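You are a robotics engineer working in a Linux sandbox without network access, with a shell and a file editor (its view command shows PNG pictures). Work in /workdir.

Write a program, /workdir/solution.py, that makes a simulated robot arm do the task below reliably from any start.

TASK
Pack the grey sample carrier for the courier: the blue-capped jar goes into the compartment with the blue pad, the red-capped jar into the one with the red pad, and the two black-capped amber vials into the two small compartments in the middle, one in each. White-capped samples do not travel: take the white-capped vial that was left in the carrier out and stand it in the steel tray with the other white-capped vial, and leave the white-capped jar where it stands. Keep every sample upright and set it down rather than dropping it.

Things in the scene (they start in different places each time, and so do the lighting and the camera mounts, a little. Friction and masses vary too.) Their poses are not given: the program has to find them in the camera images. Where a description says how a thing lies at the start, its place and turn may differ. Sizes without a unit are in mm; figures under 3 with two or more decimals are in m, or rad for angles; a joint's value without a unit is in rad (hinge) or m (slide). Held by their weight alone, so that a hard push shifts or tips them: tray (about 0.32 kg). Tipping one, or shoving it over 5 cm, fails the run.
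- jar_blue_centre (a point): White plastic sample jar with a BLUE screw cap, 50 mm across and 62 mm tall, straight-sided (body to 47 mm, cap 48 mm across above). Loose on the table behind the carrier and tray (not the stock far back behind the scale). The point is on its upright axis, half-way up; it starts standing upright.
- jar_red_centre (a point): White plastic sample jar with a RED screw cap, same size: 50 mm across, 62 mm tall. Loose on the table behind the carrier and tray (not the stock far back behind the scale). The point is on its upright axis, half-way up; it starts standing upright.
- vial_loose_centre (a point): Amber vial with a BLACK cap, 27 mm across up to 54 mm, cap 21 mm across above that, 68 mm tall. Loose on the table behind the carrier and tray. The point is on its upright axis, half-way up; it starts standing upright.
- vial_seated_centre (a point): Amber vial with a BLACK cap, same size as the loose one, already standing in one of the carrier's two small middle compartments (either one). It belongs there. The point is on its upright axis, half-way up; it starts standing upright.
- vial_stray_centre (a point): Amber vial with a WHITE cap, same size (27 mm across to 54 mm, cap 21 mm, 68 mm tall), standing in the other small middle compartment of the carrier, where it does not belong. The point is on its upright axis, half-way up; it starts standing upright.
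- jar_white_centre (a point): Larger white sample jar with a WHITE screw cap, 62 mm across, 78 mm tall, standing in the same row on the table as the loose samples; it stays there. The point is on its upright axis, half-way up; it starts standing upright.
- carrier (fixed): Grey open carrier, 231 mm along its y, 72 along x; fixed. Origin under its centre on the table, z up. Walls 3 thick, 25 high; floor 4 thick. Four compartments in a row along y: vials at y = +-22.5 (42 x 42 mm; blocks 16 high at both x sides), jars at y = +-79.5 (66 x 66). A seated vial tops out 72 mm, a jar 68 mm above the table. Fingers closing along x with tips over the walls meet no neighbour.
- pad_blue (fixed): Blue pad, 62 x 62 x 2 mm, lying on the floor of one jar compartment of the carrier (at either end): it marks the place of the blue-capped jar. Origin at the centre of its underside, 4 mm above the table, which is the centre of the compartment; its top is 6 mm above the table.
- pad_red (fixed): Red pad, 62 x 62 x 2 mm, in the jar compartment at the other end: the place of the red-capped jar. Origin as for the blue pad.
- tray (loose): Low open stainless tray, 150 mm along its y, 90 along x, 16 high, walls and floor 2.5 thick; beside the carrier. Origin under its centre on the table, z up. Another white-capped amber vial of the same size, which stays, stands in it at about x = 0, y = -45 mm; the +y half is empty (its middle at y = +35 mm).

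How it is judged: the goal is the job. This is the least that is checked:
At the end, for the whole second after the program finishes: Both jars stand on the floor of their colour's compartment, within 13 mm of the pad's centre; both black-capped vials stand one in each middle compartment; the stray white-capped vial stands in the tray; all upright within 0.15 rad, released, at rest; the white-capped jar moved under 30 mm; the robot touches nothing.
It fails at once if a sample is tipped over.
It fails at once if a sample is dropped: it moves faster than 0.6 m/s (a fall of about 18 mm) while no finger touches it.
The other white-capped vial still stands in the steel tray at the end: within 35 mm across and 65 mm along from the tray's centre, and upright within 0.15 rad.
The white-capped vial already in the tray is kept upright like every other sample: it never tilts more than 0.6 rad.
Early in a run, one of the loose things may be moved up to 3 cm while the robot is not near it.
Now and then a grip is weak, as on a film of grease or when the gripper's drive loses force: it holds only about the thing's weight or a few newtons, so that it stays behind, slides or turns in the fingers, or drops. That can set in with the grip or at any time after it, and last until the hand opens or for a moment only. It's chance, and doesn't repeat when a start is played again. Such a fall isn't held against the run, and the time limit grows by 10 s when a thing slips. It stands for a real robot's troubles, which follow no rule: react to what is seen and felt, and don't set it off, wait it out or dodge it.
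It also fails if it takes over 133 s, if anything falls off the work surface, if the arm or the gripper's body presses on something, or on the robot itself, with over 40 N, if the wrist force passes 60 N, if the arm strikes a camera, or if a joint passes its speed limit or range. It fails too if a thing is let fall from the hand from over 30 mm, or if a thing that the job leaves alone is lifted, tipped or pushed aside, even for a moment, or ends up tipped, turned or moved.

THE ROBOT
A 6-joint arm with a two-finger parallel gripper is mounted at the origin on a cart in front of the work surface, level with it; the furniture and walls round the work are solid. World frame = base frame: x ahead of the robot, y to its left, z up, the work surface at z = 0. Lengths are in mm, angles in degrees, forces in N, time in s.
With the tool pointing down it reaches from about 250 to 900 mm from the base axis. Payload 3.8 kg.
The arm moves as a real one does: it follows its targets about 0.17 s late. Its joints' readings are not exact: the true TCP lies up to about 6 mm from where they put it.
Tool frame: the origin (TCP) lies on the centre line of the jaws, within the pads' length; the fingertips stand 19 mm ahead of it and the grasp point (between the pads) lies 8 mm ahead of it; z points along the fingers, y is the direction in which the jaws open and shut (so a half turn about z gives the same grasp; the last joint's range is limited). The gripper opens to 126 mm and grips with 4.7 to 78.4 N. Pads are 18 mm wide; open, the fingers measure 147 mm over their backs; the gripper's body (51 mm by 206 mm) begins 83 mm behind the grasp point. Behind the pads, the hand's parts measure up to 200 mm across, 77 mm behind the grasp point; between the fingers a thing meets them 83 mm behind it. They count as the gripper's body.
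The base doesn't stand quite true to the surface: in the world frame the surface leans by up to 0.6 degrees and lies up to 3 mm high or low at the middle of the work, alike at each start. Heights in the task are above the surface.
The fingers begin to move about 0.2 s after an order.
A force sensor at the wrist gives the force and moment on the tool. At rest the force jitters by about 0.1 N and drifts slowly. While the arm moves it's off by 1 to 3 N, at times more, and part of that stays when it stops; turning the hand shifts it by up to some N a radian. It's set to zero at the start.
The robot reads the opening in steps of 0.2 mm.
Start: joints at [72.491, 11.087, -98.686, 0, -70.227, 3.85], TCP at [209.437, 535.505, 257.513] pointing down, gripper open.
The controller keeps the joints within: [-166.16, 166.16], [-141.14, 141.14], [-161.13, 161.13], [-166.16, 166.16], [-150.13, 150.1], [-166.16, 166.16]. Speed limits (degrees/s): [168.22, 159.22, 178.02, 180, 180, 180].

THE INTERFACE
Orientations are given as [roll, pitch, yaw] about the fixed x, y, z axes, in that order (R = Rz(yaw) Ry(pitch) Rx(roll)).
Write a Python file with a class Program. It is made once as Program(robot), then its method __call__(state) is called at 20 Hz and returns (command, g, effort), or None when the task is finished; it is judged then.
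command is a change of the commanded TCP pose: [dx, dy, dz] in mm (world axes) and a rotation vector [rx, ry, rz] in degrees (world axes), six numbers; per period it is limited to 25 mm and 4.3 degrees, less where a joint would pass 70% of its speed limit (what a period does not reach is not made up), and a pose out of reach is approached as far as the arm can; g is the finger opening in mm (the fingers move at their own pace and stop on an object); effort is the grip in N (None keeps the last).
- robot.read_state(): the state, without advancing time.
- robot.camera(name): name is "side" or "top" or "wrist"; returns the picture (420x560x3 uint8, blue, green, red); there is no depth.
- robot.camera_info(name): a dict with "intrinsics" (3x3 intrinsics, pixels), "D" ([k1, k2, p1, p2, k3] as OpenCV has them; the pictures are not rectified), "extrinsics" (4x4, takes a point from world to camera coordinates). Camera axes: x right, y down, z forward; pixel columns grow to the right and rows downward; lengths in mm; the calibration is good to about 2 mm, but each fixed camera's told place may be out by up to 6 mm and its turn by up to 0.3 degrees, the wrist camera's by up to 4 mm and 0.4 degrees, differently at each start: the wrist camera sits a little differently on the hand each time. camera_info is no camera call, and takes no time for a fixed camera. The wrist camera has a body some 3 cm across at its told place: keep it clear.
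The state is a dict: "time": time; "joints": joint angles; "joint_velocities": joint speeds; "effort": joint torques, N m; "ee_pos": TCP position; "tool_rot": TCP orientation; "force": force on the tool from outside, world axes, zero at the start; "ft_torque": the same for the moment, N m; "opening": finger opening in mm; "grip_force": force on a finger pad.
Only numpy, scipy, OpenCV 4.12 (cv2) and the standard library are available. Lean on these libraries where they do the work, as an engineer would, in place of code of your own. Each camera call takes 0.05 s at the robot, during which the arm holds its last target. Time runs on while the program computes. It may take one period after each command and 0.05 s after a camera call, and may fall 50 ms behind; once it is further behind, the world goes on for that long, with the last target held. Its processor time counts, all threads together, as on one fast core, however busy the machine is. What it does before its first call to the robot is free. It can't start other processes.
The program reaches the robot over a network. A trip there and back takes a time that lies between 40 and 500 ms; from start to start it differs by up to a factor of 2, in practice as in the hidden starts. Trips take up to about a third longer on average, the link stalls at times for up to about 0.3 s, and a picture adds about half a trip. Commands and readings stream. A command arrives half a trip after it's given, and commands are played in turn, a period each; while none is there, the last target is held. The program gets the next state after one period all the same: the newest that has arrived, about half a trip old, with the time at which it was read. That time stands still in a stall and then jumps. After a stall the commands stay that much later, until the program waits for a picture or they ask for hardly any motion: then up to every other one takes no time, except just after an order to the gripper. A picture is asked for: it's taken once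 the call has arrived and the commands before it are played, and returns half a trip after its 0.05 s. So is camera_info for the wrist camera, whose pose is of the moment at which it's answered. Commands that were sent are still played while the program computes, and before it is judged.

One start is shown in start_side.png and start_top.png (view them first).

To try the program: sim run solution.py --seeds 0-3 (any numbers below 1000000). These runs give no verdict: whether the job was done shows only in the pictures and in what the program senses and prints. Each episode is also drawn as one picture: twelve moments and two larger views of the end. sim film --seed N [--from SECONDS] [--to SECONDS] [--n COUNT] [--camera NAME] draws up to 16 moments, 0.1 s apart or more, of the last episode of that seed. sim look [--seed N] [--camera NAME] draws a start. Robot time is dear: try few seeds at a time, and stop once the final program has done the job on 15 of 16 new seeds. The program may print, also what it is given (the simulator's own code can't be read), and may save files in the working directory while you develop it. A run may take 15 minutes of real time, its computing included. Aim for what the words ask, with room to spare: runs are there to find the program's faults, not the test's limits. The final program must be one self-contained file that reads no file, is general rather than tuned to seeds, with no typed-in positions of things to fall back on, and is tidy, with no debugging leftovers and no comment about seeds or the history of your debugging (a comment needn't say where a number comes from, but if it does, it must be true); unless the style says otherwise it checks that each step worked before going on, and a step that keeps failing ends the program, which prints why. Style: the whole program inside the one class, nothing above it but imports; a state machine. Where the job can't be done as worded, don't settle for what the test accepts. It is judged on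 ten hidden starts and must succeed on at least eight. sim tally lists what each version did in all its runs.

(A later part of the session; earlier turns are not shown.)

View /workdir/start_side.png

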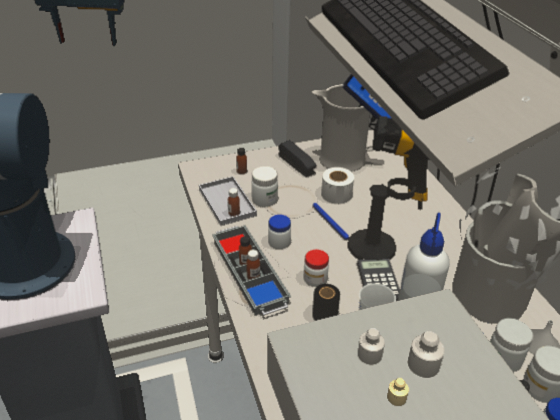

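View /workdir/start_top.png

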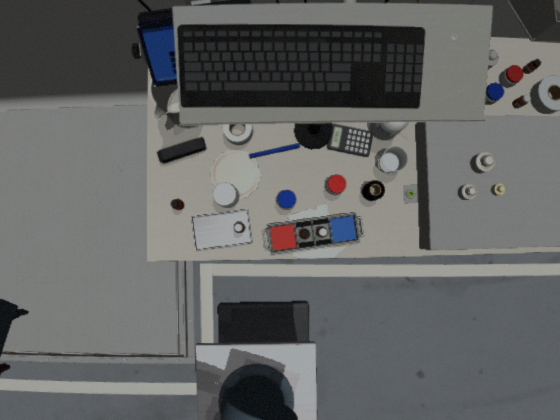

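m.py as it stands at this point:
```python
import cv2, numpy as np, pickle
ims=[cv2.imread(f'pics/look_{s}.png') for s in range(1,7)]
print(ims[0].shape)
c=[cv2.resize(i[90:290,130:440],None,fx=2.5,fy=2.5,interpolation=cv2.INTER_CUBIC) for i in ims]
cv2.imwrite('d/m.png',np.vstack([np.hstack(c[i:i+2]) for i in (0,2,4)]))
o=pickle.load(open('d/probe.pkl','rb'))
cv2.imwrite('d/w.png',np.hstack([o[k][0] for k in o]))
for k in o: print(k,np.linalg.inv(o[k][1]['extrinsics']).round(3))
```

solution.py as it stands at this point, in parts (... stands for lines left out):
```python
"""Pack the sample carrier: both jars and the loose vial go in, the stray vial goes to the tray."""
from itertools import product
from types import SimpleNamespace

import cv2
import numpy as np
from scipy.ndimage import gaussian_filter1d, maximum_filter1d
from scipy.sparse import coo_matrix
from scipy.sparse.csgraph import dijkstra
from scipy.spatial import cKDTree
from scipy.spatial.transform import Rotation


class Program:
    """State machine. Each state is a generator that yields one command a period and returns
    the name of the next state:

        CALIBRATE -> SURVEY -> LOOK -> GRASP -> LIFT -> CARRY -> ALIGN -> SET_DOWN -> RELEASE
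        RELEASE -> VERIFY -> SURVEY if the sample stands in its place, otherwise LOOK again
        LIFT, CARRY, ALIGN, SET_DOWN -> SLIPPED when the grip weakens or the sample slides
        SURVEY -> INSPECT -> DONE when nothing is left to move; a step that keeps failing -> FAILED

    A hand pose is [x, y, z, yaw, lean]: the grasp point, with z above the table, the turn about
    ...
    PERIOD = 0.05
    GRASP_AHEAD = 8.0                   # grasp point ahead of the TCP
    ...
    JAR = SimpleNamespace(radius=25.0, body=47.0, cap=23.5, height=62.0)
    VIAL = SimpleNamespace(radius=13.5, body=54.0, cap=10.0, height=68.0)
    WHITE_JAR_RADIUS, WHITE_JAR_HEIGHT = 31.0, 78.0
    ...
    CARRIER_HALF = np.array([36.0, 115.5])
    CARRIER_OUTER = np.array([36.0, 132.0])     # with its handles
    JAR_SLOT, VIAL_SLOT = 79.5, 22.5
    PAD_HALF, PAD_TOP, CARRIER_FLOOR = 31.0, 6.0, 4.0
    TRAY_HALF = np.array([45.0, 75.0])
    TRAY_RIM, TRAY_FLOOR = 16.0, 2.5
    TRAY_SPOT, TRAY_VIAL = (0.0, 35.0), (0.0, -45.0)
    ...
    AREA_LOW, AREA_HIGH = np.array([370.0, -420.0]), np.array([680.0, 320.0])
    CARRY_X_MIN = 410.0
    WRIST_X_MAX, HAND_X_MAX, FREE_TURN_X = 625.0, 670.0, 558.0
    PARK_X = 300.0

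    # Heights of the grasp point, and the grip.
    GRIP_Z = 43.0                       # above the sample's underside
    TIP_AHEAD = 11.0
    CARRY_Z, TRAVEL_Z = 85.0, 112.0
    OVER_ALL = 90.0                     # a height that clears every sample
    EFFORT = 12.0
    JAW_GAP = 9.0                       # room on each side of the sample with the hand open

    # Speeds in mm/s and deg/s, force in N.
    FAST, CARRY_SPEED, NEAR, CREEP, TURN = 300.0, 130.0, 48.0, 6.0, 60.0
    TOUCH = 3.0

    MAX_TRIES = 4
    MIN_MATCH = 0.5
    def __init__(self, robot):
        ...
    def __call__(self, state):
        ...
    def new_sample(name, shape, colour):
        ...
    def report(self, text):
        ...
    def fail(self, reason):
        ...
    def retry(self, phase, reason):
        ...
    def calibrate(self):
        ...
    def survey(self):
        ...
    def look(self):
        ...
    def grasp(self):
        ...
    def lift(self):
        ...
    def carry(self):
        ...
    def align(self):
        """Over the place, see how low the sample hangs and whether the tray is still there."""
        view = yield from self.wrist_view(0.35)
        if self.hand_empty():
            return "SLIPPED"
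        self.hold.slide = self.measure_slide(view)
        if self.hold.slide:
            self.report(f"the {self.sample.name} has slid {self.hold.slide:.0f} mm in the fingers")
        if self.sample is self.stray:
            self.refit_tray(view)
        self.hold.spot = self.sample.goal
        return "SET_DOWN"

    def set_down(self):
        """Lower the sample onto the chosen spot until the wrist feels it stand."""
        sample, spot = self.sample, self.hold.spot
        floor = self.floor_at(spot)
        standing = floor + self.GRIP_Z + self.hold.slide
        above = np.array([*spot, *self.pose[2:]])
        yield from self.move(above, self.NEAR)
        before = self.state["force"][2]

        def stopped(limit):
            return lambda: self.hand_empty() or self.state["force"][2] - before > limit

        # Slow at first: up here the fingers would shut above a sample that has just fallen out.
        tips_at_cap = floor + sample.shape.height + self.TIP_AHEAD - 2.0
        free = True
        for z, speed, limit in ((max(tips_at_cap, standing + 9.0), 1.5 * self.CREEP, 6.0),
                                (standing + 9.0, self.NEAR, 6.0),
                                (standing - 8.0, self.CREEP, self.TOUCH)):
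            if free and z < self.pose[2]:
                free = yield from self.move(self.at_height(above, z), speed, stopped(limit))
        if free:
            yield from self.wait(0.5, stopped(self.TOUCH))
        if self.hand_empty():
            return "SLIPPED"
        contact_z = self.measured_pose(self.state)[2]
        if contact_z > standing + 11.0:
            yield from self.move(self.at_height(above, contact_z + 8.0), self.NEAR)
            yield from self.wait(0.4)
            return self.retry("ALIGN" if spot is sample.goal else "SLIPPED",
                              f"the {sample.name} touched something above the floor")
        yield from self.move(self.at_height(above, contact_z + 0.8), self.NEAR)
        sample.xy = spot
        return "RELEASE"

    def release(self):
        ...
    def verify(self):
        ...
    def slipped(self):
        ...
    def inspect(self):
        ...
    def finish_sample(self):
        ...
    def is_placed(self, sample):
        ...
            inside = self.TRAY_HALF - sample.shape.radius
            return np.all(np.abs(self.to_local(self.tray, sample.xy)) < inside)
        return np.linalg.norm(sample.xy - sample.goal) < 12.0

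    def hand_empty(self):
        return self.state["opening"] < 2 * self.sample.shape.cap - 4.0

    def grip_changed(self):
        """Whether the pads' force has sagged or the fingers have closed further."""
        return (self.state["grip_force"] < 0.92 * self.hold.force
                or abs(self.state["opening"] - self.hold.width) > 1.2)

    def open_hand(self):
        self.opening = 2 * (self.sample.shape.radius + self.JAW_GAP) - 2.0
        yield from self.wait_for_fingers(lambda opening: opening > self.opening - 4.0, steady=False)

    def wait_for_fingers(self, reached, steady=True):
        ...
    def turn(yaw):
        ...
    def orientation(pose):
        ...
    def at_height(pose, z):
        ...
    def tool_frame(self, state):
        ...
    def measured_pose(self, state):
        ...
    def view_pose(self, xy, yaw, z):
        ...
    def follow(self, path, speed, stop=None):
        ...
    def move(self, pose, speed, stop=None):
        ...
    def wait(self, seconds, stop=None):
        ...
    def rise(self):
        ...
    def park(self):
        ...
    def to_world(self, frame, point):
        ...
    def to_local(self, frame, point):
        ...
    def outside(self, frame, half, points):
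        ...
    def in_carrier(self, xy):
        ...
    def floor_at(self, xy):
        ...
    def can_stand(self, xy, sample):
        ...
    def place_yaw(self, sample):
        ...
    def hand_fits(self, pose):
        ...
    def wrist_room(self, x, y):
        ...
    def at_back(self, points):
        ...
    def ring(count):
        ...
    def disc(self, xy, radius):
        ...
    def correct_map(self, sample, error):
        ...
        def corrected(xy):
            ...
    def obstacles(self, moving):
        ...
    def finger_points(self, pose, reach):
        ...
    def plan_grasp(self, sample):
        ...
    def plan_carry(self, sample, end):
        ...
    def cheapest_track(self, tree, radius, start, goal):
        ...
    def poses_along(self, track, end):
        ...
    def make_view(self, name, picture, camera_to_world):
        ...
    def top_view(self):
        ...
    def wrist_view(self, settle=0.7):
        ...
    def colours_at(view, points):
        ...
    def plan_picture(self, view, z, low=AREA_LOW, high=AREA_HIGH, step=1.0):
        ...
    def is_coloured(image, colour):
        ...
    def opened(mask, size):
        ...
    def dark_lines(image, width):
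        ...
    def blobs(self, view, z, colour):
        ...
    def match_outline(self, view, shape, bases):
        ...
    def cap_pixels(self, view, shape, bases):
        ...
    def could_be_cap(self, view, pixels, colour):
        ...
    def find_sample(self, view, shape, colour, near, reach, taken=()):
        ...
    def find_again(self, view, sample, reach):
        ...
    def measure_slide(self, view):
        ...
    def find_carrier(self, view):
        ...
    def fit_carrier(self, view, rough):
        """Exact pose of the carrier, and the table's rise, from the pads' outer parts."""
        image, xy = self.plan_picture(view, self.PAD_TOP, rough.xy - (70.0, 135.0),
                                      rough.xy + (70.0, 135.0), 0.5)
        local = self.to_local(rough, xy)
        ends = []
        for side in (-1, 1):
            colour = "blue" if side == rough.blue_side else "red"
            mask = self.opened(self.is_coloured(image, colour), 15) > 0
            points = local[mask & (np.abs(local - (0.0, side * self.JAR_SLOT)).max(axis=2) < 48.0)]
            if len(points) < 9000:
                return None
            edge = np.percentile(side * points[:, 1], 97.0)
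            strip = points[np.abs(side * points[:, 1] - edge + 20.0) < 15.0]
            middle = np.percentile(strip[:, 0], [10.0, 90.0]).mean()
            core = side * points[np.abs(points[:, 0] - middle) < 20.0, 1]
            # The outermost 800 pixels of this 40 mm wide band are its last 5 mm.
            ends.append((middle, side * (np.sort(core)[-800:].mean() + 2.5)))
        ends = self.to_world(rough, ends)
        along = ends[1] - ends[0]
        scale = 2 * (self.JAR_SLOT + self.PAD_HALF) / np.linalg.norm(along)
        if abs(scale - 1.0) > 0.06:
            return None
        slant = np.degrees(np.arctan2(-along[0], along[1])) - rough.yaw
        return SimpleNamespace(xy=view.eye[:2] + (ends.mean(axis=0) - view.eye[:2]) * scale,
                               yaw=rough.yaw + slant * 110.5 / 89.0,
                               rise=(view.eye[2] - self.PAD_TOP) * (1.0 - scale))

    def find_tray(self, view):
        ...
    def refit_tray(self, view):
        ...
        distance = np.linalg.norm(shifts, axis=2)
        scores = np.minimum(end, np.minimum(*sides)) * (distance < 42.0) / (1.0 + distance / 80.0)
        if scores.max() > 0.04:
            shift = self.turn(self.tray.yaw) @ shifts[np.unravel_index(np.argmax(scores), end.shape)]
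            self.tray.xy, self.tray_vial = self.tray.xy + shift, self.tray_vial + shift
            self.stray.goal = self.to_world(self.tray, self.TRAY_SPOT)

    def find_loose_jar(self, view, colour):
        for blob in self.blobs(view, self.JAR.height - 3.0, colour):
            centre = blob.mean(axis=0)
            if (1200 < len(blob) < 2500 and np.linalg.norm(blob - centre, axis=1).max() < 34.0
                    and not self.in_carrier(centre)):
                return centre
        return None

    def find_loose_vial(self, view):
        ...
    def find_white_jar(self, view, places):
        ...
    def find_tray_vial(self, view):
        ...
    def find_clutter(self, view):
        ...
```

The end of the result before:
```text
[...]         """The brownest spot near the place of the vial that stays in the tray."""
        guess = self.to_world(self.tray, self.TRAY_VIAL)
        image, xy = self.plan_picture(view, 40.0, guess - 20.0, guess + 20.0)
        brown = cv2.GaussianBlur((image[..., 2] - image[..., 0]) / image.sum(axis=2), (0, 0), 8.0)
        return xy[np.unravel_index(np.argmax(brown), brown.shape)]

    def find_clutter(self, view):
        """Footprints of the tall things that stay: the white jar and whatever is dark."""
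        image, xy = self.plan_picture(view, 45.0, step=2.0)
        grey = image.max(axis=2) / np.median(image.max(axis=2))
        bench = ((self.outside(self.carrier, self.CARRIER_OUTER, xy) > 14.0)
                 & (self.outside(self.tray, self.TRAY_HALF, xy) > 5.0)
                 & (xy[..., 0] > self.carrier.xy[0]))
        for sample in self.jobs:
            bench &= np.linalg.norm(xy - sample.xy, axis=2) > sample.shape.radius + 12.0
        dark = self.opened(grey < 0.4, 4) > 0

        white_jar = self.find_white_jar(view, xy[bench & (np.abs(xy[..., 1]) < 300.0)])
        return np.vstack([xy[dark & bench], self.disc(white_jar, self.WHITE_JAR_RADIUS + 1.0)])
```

```bash
cd /workdir; python3 - <<'E'
s=open('solution.py').read()
def R(a,b):
    global s
    assert s.count(a)==1,a
    s=s.replace(a,b)
s=s[s.index("from itertools"):]
R('''    """State machine. Each state is a generator that yields one command a period and returns
    the name of the next state:
''','''    """Packs the sample carrier: the jars and the loose vial go in, the stray vial to the tray.

    Each state is a generator that yields one command a period and returns the next state:
''')
R("lambda: self.hand_empty() or self.state[\"force\"][2] - before > limit","lambda: self.width_changed() or self.state[\"force\"][2] - before > limit")
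R('''        free = True
''','''        # A weak grip yields before the floor can be felt, so then the picture sets the depth.
        weak = self.state["grip_force"] < self.SOUND_GRIP * self.EFFORT
        lowest = (standing if weak else floor + self.GRIP_Z) - 8.0
        free = True
''')
R("(standing - 8.0, self.CREEP","(lowest, self.CREEP")
R('''        if self.hand_empty():
            return "SLIPPED"
        contact_z''','''        if self.width_changed():
            return self.retry("SLIPPED", f"the {sample.name} moved in the fingers on the way down")
        contact_z''')
R('''        self.hold.slide = self.measure_slide(view)
''','''        self.hold.slide, self.hold.width = self.measure_slide(view), self.state["opening"]
''')
R('''    def grip_changed(self):
        """Whether the pads' force has sagged or the fingers have closed further."""
        return (self.state["grip_force"] < 0.92 * self.hold.force
                or abs(self.state["opening"] - self.hold.width) > 1.2)
''','''    def width_changed(self):
        return abs(self.state["opening"] - self.hold.width) > 1.2

    def grip_changed(self):
        """Whether the pads' force has sagged or the fingers have moved."""
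        return self.state["grip_force"] < self.SOUND_GRIP * self.hold.force or self.width_changed()
''')
R("    EFFORT = 12.0\n","    EFFORT = 12.0\n    SOUND_GRIP = 0.92                   # share of the force below which a grip counts as weak\n")
R('''        slant = np.degrees(''','''        # The ends lie 110.5 mm out, but their sideways places were taken about 89 mm out.
        slant = np.degrees(''')
R("    def find_loose_jar(self, view, colour):\n",'    def find_loose_jar(self, view, colour):\n        """The round, cap-sized patch of this colour outside the carrier."""\n')
open('solution.py','w').write(s)
E
sim run solution.py --seeds 100-107
```

```text
seed 100: ran (80.27 s, 0.47 s of it while the program computed)
  peaks (forces smoothed over 0.04 s; joint_speed as a share of its limit): {'wrist_N': 27.49, 'joint_speed': 0.48}
  printed:
      24.6 s  the stray vial stands in its place, 0.6 mm from the middle
      41.6 s  the loose vial stands in its place, 1.0 mm from the middle
      58.9 s  the blue-capped jar stands in its place, 0.2 mm from the middle
      76.1 s  the red-capped jar stands in its place, 0.7 mm from the middle
      78.9 s  the carrier is packed
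seed 101: ran (84.93 s, 0.37 s of it while the program computed)
  peaks (forces smoothed over 0.04 s; joint_speed as a share of its limit): {'wrist_N': 23.37, 'joint_speed': 0.38}
  printed:
      25.8 s  the stray vial stands in its place, 1.3 mm from the middle
      44.2 s  the loose vial stands in its place, 0.8 mm from the middle
      60.9 s  the red-capped jar stands in its place, 0.8 mm from the middle
      80.8 s  the blue-capped jar stands in its place, 0.6 mm from the middle
      83.6 s  the carrier is packed
seed 102: ran (79.02 s, 0.26 s of it while the program computed)
  peaks (forces smoothed over 0.04 s; joint_speed as a share of its limit): {'wrist_N': 25.18, 'joint_speed': 0.34}
  printed:
      24.6 s  the stray vial stands in its place, 0.4 mm from the middle
      43.0 s  the loose vial stands in its place, 0.8 mm from the middle
      58.5 s  the blue-capped jar stands in its place, 0.5 mm from the middle
      74.8 s  the red-capped jar stands in its place, 0.4 mm from the middle
      77.7 s  the carrier is packed
seed 103: ran (94.42 s, 0.38 s of it while the program computed)
  peaks (forces smoothed over 0.04 s; joint_speed as a share of its limit): {'wrist_N': 25.92, 'joint_speed': 0.47}
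  printed:
      29.3 s  the stray vial stands in its place, 1.1 mm from the middle
      50.6 s  the loose vial stands in its place, 0.6 mm from the middle
      70.3 s  the red-capped jar stands in its place, 0.6 mm from the middle
      90.2 s  the blue-capped jar stands in its place, 0.9 mm from the middle
      93.1 s  the carrier is packed
seed 104: ran (83.33 s, 0.23 s of it while the program computed)
  peaks (forces smoothed over 0.04 s; joint_speed as a share of its limit): {'wrist_N': 27.83, 'joint_speed': 0.35}
  printed:
      23.8 s  the stray vial stands in its place, 0.6 mm from the middle
      41.2 s  the loose vial stands in its place, 0.8 mm from the middle
      61.1 s  the red-capped jar stands in its place, 0.2 mm from the middle
      79.1 s  the blue-capped jar stands in its place, 0.6 mm from the middle
      82.0 s  the carrier is packed
seed 105: ran (82.2 s, 0.27 s of it while the program computed)
  peaks (forces smoothed over 0.04 s; joint_speed as a share of its limit): {'wrist_N': 23.64, 'joint_speed': 0.47}
  printed:
      23.4 s  the stray vial stands in its place, 1.8 mm from the middle
      40.0 s  the loose vial stands in its place, 1.1 mm from the middle
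      57.8 s  the blue-capped jar stands in its place, 1.0 mm from the middle
      78.1 s  the red-capped jar stands in its place, 1.8 mm from the middle
      80.8 s  the carrier is packed
seed 106: ran (85.64 s, 0.33 s of it while the program computed)
  peaks (forces smoothed over 0.04 s; joint_speed as a share of its limit): {'wrist_N': 23.69, 'joint_speed': 0.41}
  printed:
      26.3 s  the stray vial stands in its place, 1.2 mm from the middle
      44.9 s  the loose vial stands in its place, 0.8 mm from the middle
      62.3 s  the red-capped jar stands in its place, 0.6 mm from the middle
      81.4 s  the blue-capped jar stands in its place, 0.8 mm from the middle
      84.3 s  the carrier is packed
seed 107: ran (80.28 s, 0.33 s of it while the program computed)
  peaks (forces smoothed over 0.04 s; joint_speed as a share of its limit): {'wrist_N': 28.62, 'joint_speed': 0.37}
  printed:
      23.7 s  the stray vial stands in its place, 1.5 mm from the middle
      40.7 s  the loose vial stands in its place, 1.1 mm from the middle
      58.7 s  the blue-capped jar stands in its place, 0.9 mm from the middle
      76.2 s  the red-capped jar stands in its place, 1.6 mm from the middle
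      78.9 s  the carrier is packed
seed 100 drawn, picture: /workdir/pics/film_25_100.png
seed 101 drawn, picture: /workdir/pics/film_25_101.png
seed 102 drawn, picture: /workdir/pics/film_25_102.png
seed 103 drawn, picture: /workdir/pics/film_25_103.png
seed 104 drawn, picture: /workdir/pics/film_25_104.png
seed 105 drawn, picture: /workdir/pics/film_25_105.png
seed 106 drawn, picture: /workdir/pics/film_25_106.png
seed 107 drawn, picture: /workdir/pics/film_25_107.png
8 run
```

```bash
cd /workdir; cat > ends.py <<'E'
import cv2,numpy as np,sys,glob,subprocess
rows=[]
for s in range(int(sys.argv[1]),int(sys.argv[2])+1):
    subprocess.run(['sim','look','--seed',str(s),'--camera','top'],capture_output=True)
    f=cv2.imread(sorted(glob.glob(f'pics/film_*_{s}.png'))[-1]); a=cv2.resize(cv2.imread(f'pics/look_{s}.png'),(600,450))
    w=f[675:1125,:600]; t=f[675:1125,600:]
    r=np.hstack([a[110:300,145:470],t[110:300,145:470],cv2.resize(w[40:250,120:480],(200,117))[:117].tolist() and np.pad(cv2.resize(w[40:250,120:480],(240,140)),((25,25),(0,0),(0,0)))])
    r=r.copy(); cv2.putText(r,str(s),(3,14),0,.5,(0,255,255),1); rows.append(r)
cv2.imwrite('d/m.png',np.vstack([np.hstack(rows[i:i+2]) for i in range(0,len(rows),2)]))
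E
python3 ends.py 100 107
```

View /workdir/d/m.png

```text
[ WARN:0@2.996] global loadsave.cpp:275 findDecoder imread_('pics/look_100.png'): can't open/read file: check file path/integrity
Traceback (most recent call last):
  File "/workdir/ends.py", line 5, in <module>
    f=cv2.imread(sorted(glob.glob(f'pics/film_*_{s}.png'))[-1]); a=cv2.resize(cv2.imread(f'pics/look_{s}.png'),(600,450))
                                                                   ~~~~~~~~~~^^^^^^^^^^^^^^^^^^^^^^^^^^^^^^^^^^^^^^^^^^^^
cv2.error: OpenCV(4.12.0) /io/opencv/modules/imgproc/src/resize.cpp:4208: error: (-215:Assertion failed) !ssize.empty() in function 'resize'
```

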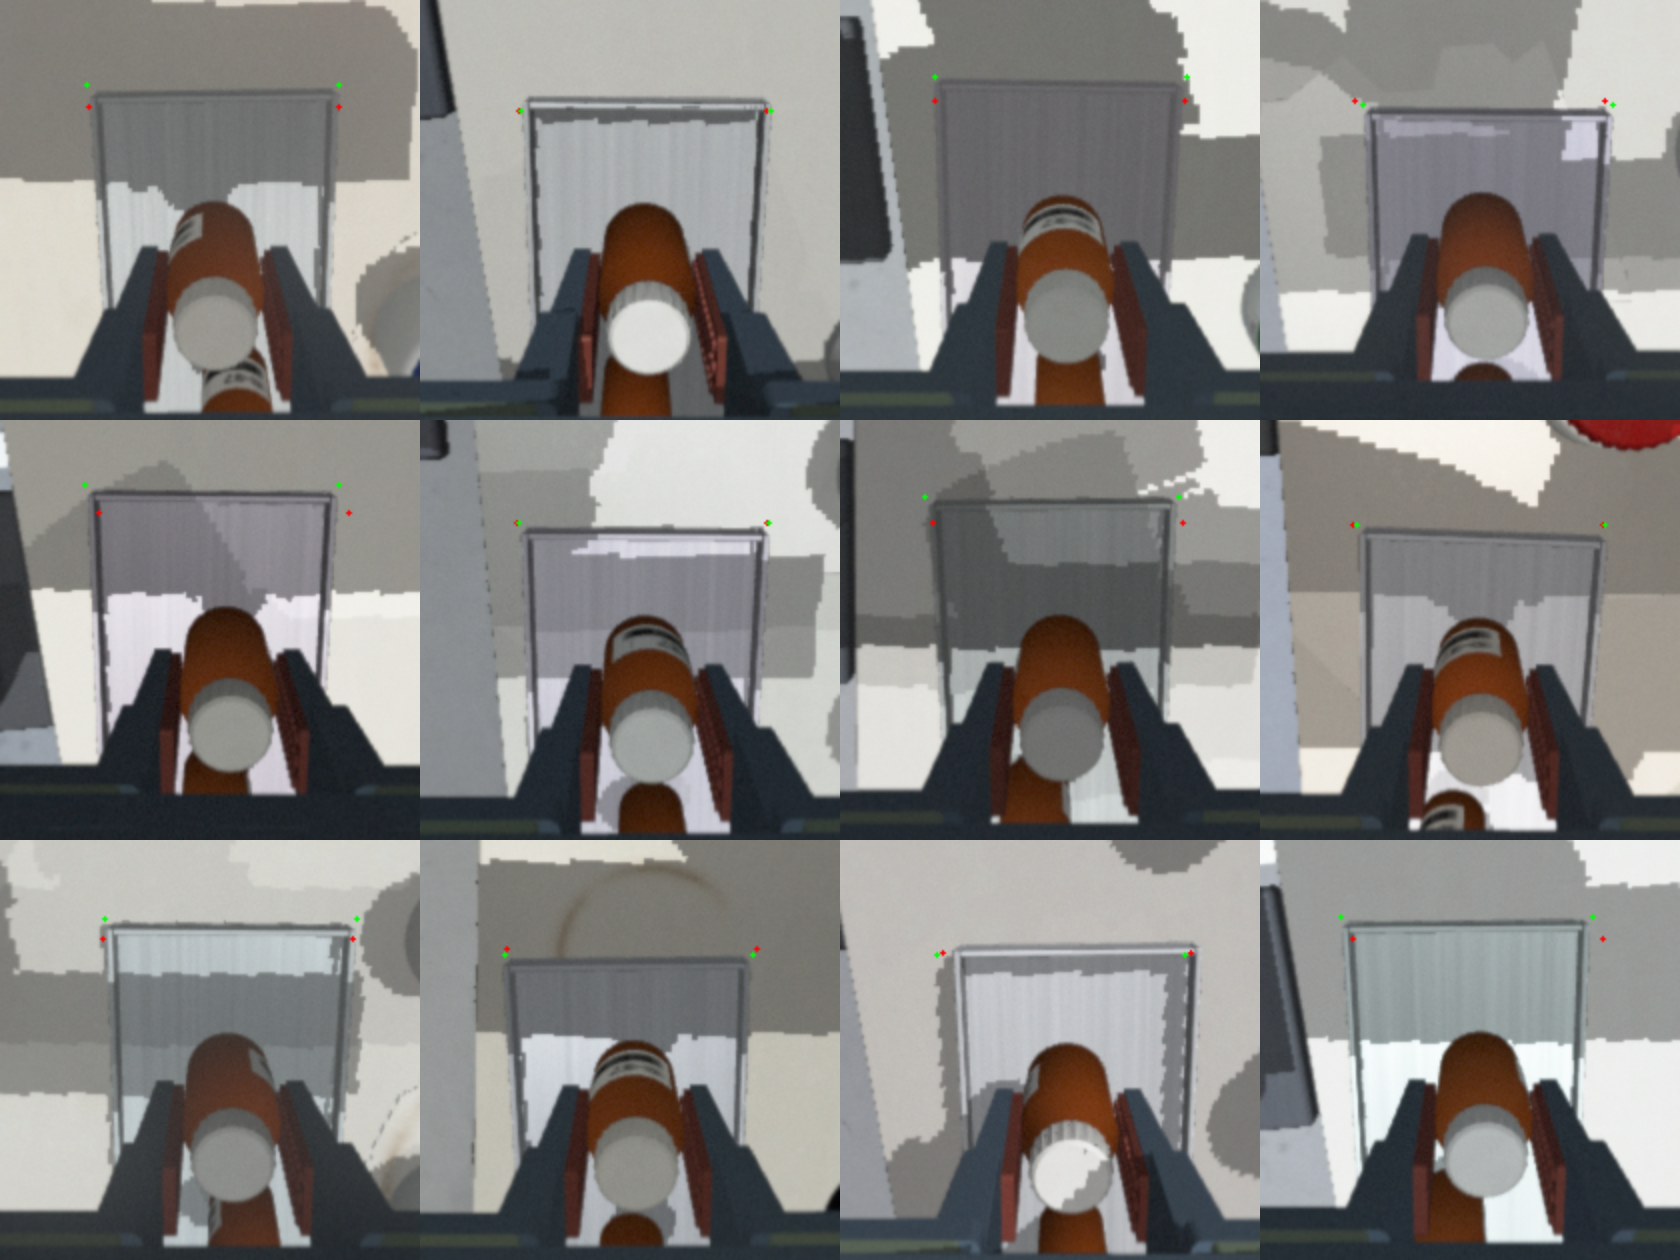

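```bash
cd /workdir; sed -i "s/    subprocess.run(\(.*\),capture_output=True)/    nm=subprocess.run(\1,capture_output=True,text=True).stdout.split()[-1]/; s/cv2.imread(f'pics\/look_{s}.png')/cv2.imread(nm)/" ends.py; python3 ends.py 100 107; cp d/m.png d/a.png; sim run solution.py --seeds 108-115;  python3 ends.py 108 115
```

View /workdir/d/a.png

View /workdir/d/m.png

```text
seed 108: ran (85.18 s, 0.44 s of it while the program computed)
  peaks (forces smoothed over 0.04 s; joint_speed as a share of its limit): {'wrist_N': 27.94, 'joint_speed': 0.34}
  printed:
      24.9 s  the stray vial stands in its place, 0.4 mm from the middle
      42.2 s  the loose vial stands in its place, 0.2 mm from the middle
      60.1 s  the red-capped jar stands in its place, 0.5 mm from the middle
      81.0 s  the blue-capped jar stands in its place, 0.2 mm from the middle
      83.8 s  the carrier is packed
seed 109: ran (89.13 s, 0.47 s of it while the program computed)
  peaks (forces smoothed over 0.04 s; joint_speed as a share of its limit): {'wrist_N': 26.9, 'joint_speed': 0.6}
  printed:
      26.5 s  the stray vial stands in its place, 1.7 mm from the middle
      44.0 s  the loose vial stands in its place, 1.5 mm from the middle
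      64.1 s  the red-capped jar stands in its place, 1.0 mm from the middle
      84.9 s  the blue-capped jar stands in its place, 0.2 mm from the middle
      87.8 s  the carrier is packed
seed 110: ran (81.62 s, 0.33 s of it while the program computed)
  peaks (forces smoothed over 0.04 s; joint_speed as a share of its limit): {'wrist_N': 26.6, 'joint_speed': 0.34}
  printed:
      26.1 s  the stray vial stands in its place, 1.8 mm from the middle
      43.8 s  the loose vial stands in its place, 0.9 mm from the middle
      60.3 s  the blue-capped jar stands in its place, 0.6 mm from the middle
      77.5 s  the red-capped jar stands in its place, 0.5 mm from the middle
      80.3 s  the carrier is packed
seed 111: stopped at 17.18 s: the arm or the gripper's body pressed on something with over 40 N (gripper body/arm wrist3 on scanner_stand_c1) (17.18 s, 0.07 s of it while the program computed)
  peaks (forces smoothed over 0.04 s; joint_speed as a share of its limit): {'wrist_N': 48.57, 'joint_speed': 0.34}
seed 112: ran (82.56 s, 0.31 s of it while the program computed)
  peaks (forces smoothed over 0.04 s; joint_speed as a share of its limit): {'wrist_N': 24.58, 'joint_speed': 0.42}
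  printed:
      24.7 s  the stray vial stands in its place, 1.0 mm from the middle
      42.1 s  the loose vial stands in its place, 0.8 mm from the middle
      59.1 s  the red-capped jar stands in its place, 0.8 mm from the middle
      78.4 s  the blue-capped jar stands in its place, 0.6 mm from the middle
      81.2 s  the carrier is packed
seed 113: ran (81.87 s, 0.52 s of it while the program computed)
  peaks (forces smoothed over 0.04 s; joint_speed as a share of its limit): {'wrist_N': 24.02, 'joint_speed': 0.46}
  printed:
      23.9 s  the stray vial stands in its place, 0.5 mm from the middle
      41.5 s  the loose vial stands in its place, 0.6 mm from the middle
      59.4 s  the blue-capped jar stands in its place, 0.6 mm from the middle
      77.7 s  the red-capped jar stands in its place, 0.2 mm from the middle
      80.5 s  the carrier is packed
seed 114: ran (84.12 s, 0.31 s of it while the program computed)
  peaks (forces smoothed over 0.04 s; joint_speed as a share of its limit): {'wrist_N': 24.02, 'joint_speed': 0.4}
  printed:
      25.9 s  the stray vial stands in its place, 2.0 mm from the middle
      42.7 s  the loose vial stands in its place, 1.0 mm from the middle
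      61.6 s  the blue-capped jar stands in its place, 0.5 mm from the middle
      80.0 s  the red-capped jar stands in its place, 0.6 mm from the middle
      82.8 s  the carrier is packed
seed 115: ran (100.13 s, 0.35 s of it while the program computed)
  peaks (forces smoothed over 0.04 s; joint_speed as a share of its limit): {'wrist_N': 25.99, 'joint_speed': 0.41}
  printed:
      28.5 s  the stray vial stands in its place, 1.5 mm from the middle
      48.7 s  the loose vial stands in its place, 1.4 mm from the middle
      56.8 s  weak grip on the red-capped jar: 3.5 N, slid 0 mm
      77.3 s  the red-capped jar stands in its place, 2.0 mm from the middle
      96.0 s  the blue-capped jar stands in its place, 0.2 mm from the middle
      98.8 s  the carrier is packed
seed 108 drawn, picture: /workdir/pics/film_33_108.png
seed 109 drawn, picture: /workdir/pics/film_33_109.png
seed 110 drawn, picture: /workdir/pics/film_33_110.png
seed 111 drawn, picture: /workdir/pics/film_33_111.png
seed 112 drawn, picture: /workdir/pics/film_33_112.png
seed 113 drawn, picture: /workdir/pics/film_33_113.png
seed 114 drawn, picture: /workdir/pics/film_33_114.png
seed 115 drawn, picture: /workdir/pics/film_33_115.png
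8 run
```

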